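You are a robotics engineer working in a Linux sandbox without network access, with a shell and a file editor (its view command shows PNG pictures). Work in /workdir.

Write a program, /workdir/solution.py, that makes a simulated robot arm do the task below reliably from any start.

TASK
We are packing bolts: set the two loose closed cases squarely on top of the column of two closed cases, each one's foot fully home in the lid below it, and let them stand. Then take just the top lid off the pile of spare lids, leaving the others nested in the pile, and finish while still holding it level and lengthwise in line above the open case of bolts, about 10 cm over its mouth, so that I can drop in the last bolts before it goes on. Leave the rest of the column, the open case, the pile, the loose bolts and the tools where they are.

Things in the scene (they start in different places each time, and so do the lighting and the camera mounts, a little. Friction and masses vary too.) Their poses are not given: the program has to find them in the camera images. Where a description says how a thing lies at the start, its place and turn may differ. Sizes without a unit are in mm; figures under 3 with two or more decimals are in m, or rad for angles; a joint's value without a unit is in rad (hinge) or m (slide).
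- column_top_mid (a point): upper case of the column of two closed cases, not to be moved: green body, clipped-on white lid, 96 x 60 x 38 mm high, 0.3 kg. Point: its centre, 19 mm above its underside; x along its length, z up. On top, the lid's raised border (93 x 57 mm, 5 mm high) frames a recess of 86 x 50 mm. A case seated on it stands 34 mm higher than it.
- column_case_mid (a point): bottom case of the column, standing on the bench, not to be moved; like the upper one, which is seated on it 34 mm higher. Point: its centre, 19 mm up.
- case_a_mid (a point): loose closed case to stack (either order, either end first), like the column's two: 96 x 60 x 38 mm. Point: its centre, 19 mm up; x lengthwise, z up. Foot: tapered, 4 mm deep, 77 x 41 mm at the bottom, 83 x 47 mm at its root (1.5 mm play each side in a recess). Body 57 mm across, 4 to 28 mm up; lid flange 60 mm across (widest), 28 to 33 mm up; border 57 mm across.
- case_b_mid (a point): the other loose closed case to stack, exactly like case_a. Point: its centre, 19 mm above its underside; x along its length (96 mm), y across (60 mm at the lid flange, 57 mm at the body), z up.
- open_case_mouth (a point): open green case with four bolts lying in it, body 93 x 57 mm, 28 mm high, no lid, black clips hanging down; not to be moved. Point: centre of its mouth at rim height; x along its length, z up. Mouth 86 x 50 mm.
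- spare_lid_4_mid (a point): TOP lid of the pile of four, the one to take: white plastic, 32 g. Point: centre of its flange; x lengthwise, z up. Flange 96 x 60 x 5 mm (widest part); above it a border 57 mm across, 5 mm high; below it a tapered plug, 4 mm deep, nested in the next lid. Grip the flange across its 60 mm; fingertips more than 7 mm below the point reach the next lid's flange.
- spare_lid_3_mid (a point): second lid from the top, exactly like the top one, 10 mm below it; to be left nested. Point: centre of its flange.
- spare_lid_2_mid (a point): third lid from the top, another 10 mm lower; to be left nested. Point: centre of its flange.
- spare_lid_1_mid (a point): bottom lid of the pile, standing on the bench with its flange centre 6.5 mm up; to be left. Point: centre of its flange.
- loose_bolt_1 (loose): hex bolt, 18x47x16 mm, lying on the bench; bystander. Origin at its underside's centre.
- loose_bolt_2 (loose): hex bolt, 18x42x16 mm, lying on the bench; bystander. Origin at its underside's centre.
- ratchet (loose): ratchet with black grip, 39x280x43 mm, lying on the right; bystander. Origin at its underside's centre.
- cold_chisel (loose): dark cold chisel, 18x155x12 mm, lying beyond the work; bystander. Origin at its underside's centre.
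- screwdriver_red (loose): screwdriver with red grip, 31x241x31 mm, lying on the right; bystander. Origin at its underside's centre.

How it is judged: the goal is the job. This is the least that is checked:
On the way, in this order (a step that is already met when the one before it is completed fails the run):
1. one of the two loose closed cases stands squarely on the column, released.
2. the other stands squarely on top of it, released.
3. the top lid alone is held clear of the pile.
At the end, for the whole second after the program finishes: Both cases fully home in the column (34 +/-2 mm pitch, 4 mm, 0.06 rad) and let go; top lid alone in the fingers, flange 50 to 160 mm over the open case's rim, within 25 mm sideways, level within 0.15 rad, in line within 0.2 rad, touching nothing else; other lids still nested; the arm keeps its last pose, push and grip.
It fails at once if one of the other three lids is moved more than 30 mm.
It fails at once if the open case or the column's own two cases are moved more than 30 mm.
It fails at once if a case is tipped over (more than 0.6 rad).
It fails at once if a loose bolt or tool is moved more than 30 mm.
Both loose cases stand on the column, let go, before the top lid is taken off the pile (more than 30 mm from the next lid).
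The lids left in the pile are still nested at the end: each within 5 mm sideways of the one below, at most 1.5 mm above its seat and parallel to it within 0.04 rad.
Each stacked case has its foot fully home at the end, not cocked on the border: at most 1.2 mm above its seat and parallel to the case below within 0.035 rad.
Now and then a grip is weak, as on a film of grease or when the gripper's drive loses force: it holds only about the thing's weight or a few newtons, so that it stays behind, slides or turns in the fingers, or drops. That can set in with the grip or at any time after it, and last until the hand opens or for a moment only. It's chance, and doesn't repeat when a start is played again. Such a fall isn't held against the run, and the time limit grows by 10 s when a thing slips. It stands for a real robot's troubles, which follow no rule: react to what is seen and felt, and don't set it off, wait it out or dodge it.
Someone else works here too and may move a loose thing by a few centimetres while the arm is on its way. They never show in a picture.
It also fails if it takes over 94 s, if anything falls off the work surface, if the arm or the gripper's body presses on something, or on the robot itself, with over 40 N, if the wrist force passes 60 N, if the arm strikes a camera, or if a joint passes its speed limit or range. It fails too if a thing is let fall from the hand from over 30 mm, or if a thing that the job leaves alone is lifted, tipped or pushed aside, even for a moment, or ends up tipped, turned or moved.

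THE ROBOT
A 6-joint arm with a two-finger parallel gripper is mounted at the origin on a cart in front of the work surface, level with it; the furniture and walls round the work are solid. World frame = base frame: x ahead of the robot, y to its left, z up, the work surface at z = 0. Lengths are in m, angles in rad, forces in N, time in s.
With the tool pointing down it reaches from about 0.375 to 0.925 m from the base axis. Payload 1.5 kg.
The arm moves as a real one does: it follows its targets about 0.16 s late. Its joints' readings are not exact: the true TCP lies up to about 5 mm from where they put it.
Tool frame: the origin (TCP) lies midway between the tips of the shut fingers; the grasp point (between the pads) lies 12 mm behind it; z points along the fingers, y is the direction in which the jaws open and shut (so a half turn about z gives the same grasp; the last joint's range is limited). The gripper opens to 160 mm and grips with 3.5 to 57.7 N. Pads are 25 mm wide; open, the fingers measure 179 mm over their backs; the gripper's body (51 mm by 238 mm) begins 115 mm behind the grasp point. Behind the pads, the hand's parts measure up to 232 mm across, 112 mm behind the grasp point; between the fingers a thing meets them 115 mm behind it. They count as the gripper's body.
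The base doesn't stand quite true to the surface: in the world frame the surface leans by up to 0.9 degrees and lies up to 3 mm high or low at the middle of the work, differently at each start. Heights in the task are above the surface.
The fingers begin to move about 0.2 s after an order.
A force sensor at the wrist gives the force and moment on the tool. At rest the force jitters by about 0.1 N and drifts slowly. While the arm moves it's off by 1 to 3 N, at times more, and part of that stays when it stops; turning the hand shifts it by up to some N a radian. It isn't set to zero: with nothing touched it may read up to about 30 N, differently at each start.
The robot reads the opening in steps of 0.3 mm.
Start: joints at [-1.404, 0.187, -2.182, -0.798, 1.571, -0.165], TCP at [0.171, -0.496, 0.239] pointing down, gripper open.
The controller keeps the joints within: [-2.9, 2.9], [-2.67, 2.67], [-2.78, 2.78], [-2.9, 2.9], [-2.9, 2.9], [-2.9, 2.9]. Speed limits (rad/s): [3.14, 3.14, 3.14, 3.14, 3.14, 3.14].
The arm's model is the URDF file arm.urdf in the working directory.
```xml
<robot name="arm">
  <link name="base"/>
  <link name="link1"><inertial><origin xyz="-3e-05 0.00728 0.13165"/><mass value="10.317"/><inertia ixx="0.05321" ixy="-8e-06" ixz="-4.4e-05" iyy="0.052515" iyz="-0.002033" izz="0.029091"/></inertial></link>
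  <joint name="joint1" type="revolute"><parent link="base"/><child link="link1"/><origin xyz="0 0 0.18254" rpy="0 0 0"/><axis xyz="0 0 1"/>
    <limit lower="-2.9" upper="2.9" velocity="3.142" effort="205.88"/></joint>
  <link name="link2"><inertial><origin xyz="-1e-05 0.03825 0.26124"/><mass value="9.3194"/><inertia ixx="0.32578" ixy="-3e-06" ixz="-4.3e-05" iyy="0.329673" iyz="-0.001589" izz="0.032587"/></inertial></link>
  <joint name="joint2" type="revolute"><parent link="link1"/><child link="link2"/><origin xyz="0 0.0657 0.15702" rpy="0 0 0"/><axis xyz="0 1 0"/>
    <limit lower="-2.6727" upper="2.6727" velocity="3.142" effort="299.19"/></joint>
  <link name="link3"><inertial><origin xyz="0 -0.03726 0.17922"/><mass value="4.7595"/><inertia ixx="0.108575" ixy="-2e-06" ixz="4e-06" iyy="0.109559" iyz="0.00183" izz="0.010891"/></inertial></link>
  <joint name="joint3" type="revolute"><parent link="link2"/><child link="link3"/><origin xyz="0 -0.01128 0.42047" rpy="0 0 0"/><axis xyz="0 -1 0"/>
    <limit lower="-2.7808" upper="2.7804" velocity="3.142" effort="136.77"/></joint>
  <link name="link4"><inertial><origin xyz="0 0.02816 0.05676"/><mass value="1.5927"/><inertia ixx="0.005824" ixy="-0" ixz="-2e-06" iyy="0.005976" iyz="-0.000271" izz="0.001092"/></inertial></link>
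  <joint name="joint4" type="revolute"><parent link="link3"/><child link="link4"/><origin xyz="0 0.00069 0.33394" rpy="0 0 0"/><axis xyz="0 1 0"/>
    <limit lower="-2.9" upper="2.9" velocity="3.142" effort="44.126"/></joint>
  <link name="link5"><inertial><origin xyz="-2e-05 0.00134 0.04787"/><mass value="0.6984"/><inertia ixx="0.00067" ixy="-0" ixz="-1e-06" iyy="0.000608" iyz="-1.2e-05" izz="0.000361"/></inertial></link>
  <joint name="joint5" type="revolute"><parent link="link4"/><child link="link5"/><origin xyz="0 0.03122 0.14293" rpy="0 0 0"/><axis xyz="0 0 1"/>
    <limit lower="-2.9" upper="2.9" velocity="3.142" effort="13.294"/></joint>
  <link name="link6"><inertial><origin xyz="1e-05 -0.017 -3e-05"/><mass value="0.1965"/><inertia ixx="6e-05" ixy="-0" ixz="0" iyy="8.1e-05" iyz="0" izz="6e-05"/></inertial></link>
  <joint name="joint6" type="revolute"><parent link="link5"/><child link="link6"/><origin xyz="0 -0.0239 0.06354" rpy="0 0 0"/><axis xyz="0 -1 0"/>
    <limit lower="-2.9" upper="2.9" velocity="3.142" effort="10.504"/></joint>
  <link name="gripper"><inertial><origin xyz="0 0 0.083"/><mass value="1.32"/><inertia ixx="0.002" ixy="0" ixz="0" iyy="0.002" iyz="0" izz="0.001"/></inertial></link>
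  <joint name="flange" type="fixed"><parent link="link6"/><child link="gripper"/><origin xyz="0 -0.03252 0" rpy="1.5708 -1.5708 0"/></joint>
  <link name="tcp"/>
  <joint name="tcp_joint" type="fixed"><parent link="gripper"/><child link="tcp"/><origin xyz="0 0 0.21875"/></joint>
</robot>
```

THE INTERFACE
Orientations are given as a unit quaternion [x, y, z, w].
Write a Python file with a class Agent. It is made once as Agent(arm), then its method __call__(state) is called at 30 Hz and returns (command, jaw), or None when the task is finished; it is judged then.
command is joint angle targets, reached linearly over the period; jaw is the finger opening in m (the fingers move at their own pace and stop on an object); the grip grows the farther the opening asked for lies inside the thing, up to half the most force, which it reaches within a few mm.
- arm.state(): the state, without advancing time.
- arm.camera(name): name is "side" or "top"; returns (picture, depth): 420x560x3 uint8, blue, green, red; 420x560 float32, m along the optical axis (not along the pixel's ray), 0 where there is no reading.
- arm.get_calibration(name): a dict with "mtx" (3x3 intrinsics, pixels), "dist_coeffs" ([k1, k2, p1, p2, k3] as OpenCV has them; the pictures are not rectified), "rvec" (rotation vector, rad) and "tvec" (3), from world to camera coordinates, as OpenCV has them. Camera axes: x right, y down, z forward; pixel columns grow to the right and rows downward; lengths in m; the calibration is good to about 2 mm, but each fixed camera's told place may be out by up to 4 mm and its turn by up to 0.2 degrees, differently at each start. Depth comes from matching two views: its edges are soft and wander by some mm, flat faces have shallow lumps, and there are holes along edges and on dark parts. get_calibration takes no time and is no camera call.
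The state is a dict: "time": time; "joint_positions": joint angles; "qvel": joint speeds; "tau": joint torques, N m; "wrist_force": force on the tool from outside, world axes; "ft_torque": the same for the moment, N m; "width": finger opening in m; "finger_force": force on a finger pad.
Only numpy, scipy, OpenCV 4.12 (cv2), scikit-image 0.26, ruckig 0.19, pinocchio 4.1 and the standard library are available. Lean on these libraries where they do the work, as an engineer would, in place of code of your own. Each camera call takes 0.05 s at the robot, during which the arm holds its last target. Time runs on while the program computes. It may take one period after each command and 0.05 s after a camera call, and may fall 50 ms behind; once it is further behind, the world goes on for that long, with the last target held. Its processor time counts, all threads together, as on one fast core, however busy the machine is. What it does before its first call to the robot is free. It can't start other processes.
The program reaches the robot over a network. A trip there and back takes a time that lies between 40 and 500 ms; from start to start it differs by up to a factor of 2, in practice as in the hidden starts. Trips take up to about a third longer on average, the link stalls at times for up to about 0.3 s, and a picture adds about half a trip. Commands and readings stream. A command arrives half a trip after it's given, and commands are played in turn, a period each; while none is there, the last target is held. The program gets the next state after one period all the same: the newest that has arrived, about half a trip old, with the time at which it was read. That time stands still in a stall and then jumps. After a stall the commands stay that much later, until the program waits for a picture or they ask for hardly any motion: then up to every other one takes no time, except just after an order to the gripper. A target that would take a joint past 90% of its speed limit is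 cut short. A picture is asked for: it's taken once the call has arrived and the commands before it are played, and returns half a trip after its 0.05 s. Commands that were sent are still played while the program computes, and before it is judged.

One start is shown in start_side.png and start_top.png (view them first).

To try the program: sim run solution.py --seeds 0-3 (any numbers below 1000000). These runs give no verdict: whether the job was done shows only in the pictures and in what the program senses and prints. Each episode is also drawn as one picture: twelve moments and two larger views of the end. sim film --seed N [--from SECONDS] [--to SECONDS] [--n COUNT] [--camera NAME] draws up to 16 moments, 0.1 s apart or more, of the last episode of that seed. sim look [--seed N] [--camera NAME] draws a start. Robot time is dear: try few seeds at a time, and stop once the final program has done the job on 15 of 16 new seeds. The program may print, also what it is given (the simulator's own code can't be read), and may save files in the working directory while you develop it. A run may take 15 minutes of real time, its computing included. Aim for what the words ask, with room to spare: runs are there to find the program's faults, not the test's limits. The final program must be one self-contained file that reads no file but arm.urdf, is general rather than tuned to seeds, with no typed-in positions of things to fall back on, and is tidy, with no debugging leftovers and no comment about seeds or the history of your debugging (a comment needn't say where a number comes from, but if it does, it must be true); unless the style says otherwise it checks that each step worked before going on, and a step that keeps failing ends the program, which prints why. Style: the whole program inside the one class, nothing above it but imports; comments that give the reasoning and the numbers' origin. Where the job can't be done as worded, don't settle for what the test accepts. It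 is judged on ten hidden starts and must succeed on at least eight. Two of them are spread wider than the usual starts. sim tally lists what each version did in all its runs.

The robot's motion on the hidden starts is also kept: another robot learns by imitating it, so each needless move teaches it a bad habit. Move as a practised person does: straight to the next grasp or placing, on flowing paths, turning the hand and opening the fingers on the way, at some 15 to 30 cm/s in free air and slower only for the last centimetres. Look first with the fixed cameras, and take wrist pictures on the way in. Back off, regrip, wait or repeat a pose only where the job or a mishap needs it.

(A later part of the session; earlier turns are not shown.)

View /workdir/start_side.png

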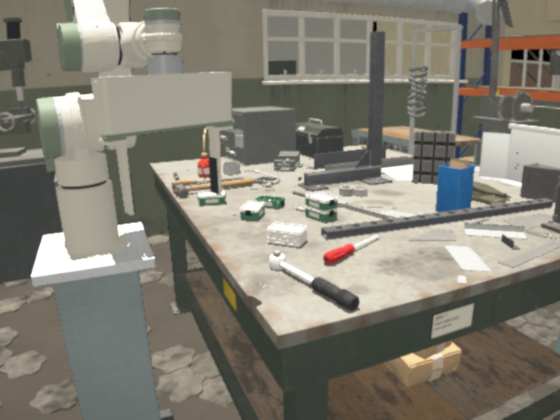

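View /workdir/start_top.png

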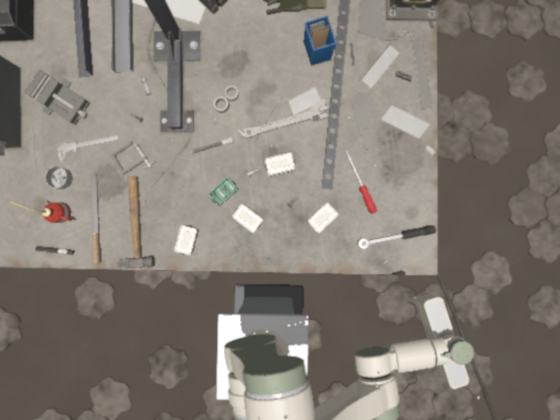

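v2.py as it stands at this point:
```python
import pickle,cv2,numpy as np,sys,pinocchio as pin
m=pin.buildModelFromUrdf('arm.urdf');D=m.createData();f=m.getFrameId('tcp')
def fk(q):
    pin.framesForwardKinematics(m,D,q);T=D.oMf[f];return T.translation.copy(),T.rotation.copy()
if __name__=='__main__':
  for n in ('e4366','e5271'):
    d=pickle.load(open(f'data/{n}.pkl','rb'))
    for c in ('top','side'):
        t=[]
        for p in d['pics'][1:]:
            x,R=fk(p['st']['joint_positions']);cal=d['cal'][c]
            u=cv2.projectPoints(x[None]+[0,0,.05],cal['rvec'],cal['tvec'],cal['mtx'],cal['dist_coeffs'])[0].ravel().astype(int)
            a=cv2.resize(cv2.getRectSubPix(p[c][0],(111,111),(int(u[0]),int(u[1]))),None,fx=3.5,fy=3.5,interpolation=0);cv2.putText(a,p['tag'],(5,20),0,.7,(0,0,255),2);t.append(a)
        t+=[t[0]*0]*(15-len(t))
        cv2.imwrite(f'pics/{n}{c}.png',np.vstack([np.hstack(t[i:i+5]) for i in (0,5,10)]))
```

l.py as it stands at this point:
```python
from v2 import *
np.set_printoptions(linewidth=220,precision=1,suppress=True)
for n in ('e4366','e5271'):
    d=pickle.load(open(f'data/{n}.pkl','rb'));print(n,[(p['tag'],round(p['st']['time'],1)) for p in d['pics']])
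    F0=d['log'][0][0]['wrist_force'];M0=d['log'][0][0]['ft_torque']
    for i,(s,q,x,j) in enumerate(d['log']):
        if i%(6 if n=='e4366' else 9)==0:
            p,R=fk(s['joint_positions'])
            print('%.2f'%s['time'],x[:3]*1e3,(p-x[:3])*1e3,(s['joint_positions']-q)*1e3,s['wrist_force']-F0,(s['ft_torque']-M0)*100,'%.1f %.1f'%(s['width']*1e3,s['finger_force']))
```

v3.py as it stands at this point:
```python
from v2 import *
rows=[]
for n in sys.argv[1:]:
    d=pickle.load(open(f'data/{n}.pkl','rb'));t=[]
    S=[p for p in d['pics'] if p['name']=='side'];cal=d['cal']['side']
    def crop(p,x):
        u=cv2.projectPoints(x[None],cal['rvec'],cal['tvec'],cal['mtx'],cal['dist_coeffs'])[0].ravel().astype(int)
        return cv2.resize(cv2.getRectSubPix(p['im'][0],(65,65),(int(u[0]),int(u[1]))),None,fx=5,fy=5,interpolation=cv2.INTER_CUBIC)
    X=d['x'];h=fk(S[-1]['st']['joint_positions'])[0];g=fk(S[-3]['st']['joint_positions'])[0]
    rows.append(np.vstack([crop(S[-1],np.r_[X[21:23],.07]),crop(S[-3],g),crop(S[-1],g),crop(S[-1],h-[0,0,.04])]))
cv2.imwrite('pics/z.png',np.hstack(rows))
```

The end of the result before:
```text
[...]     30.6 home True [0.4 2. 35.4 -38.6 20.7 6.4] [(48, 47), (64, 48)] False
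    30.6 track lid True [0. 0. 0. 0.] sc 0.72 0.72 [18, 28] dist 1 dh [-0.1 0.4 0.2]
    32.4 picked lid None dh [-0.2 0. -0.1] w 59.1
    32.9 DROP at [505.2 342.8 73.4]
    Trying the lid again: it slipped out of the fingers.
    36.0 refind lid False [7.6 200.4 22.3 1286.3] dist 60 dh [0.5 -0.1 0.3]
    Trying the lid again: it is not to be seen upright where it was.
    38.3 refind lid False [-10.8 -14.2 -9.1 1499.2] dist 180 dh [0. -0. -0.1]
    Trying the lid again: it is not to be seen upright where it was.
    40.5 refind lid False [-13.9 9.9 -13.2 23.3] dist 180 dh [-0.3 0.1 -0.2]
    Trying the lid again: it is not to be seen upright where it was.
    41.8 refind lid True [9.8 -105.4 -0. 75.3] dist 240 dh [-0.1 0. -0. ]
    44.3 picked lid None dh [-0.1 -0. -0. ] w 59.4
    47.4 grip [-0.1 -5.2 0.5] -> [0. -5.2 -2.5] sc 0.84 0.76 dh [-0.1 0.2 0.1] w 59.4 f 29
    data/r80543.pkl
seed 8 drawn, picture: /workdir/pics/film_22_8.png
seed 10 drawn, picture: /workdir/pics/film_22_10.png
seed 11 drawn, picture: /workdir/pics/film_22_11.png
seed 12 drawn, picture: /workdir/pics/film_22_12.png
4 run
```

```bash
cd /workdir; cat > v4.py <<'E'
from v2 import *
rows=[]
for a in sys.argv[1:]:
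    n,x,y,ts=a.split(':');d=pickle.load(open(f'data/{n}.pkl','rb'))
    for c in ('top','side'):
        S=[p for p in d['pics'] if p['name']==c];cal=d['cal'][c];t=[]
        u=cv2.projectPoints(np.array([[float(x),float(y),.05]]),cal['rvec'],cal['tvec'],cal['mtx'],cal['dist_coeffs'])[0].ravel().astype(int)
        for T in ts.split(','):
            p=min(S,key=lambda p:abs(p['st']['time']-float(T)));w=121 if c=='top' else 91
            im=cv2.resize(cv2.getRectSubPix(p['im'][0],(w,w),(int(u[0]),int(u[1]))),(360,360),interpolation=cv2.INTER_CUBIC);cv2.putText(im,'%s %.1f'%(n,p['st']['time']),(5,20),0,.6,(0,0,255),2);t.append(im)
        rows.append(np.hstack(t))
cv2.imwrite('pics/z.png',np.vstack(rows))
E
python v4.py r63315:.45:.13:4.6,9.9,11.1,12.7,17 r80543:.515:-.262:4.5,12.1,15.3,19.7,30.6;cp pics/z.png pics/z1.png; python v4.py r80543:.505:.33:30.6,36,38.3,40.5,41.8 r53916:.47:-.17:3.1,8.7,11.4,19.8,21.4;  python - <<'E'
import pickle,numpy as np
d=pickle.load(open('data/r80543.pkl','rb'));F=np.array([l[0]['wrist_force'] for l in d['log']]);F-=F[0];i=np.linalg.norm(F,axis=1).argmax();print(d['log'][i][0]['time'],F[i],d['log'][i][2])
E
```

View /workdir/pics/z1.png

View /workdir/pics/z.png

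```text
10.25 [-11.48293      8.6025912   44.91846092] [ 0.51890473 -0.26120213  0.10113833  0.01367321 -0.01010999 -2.53589351]
```

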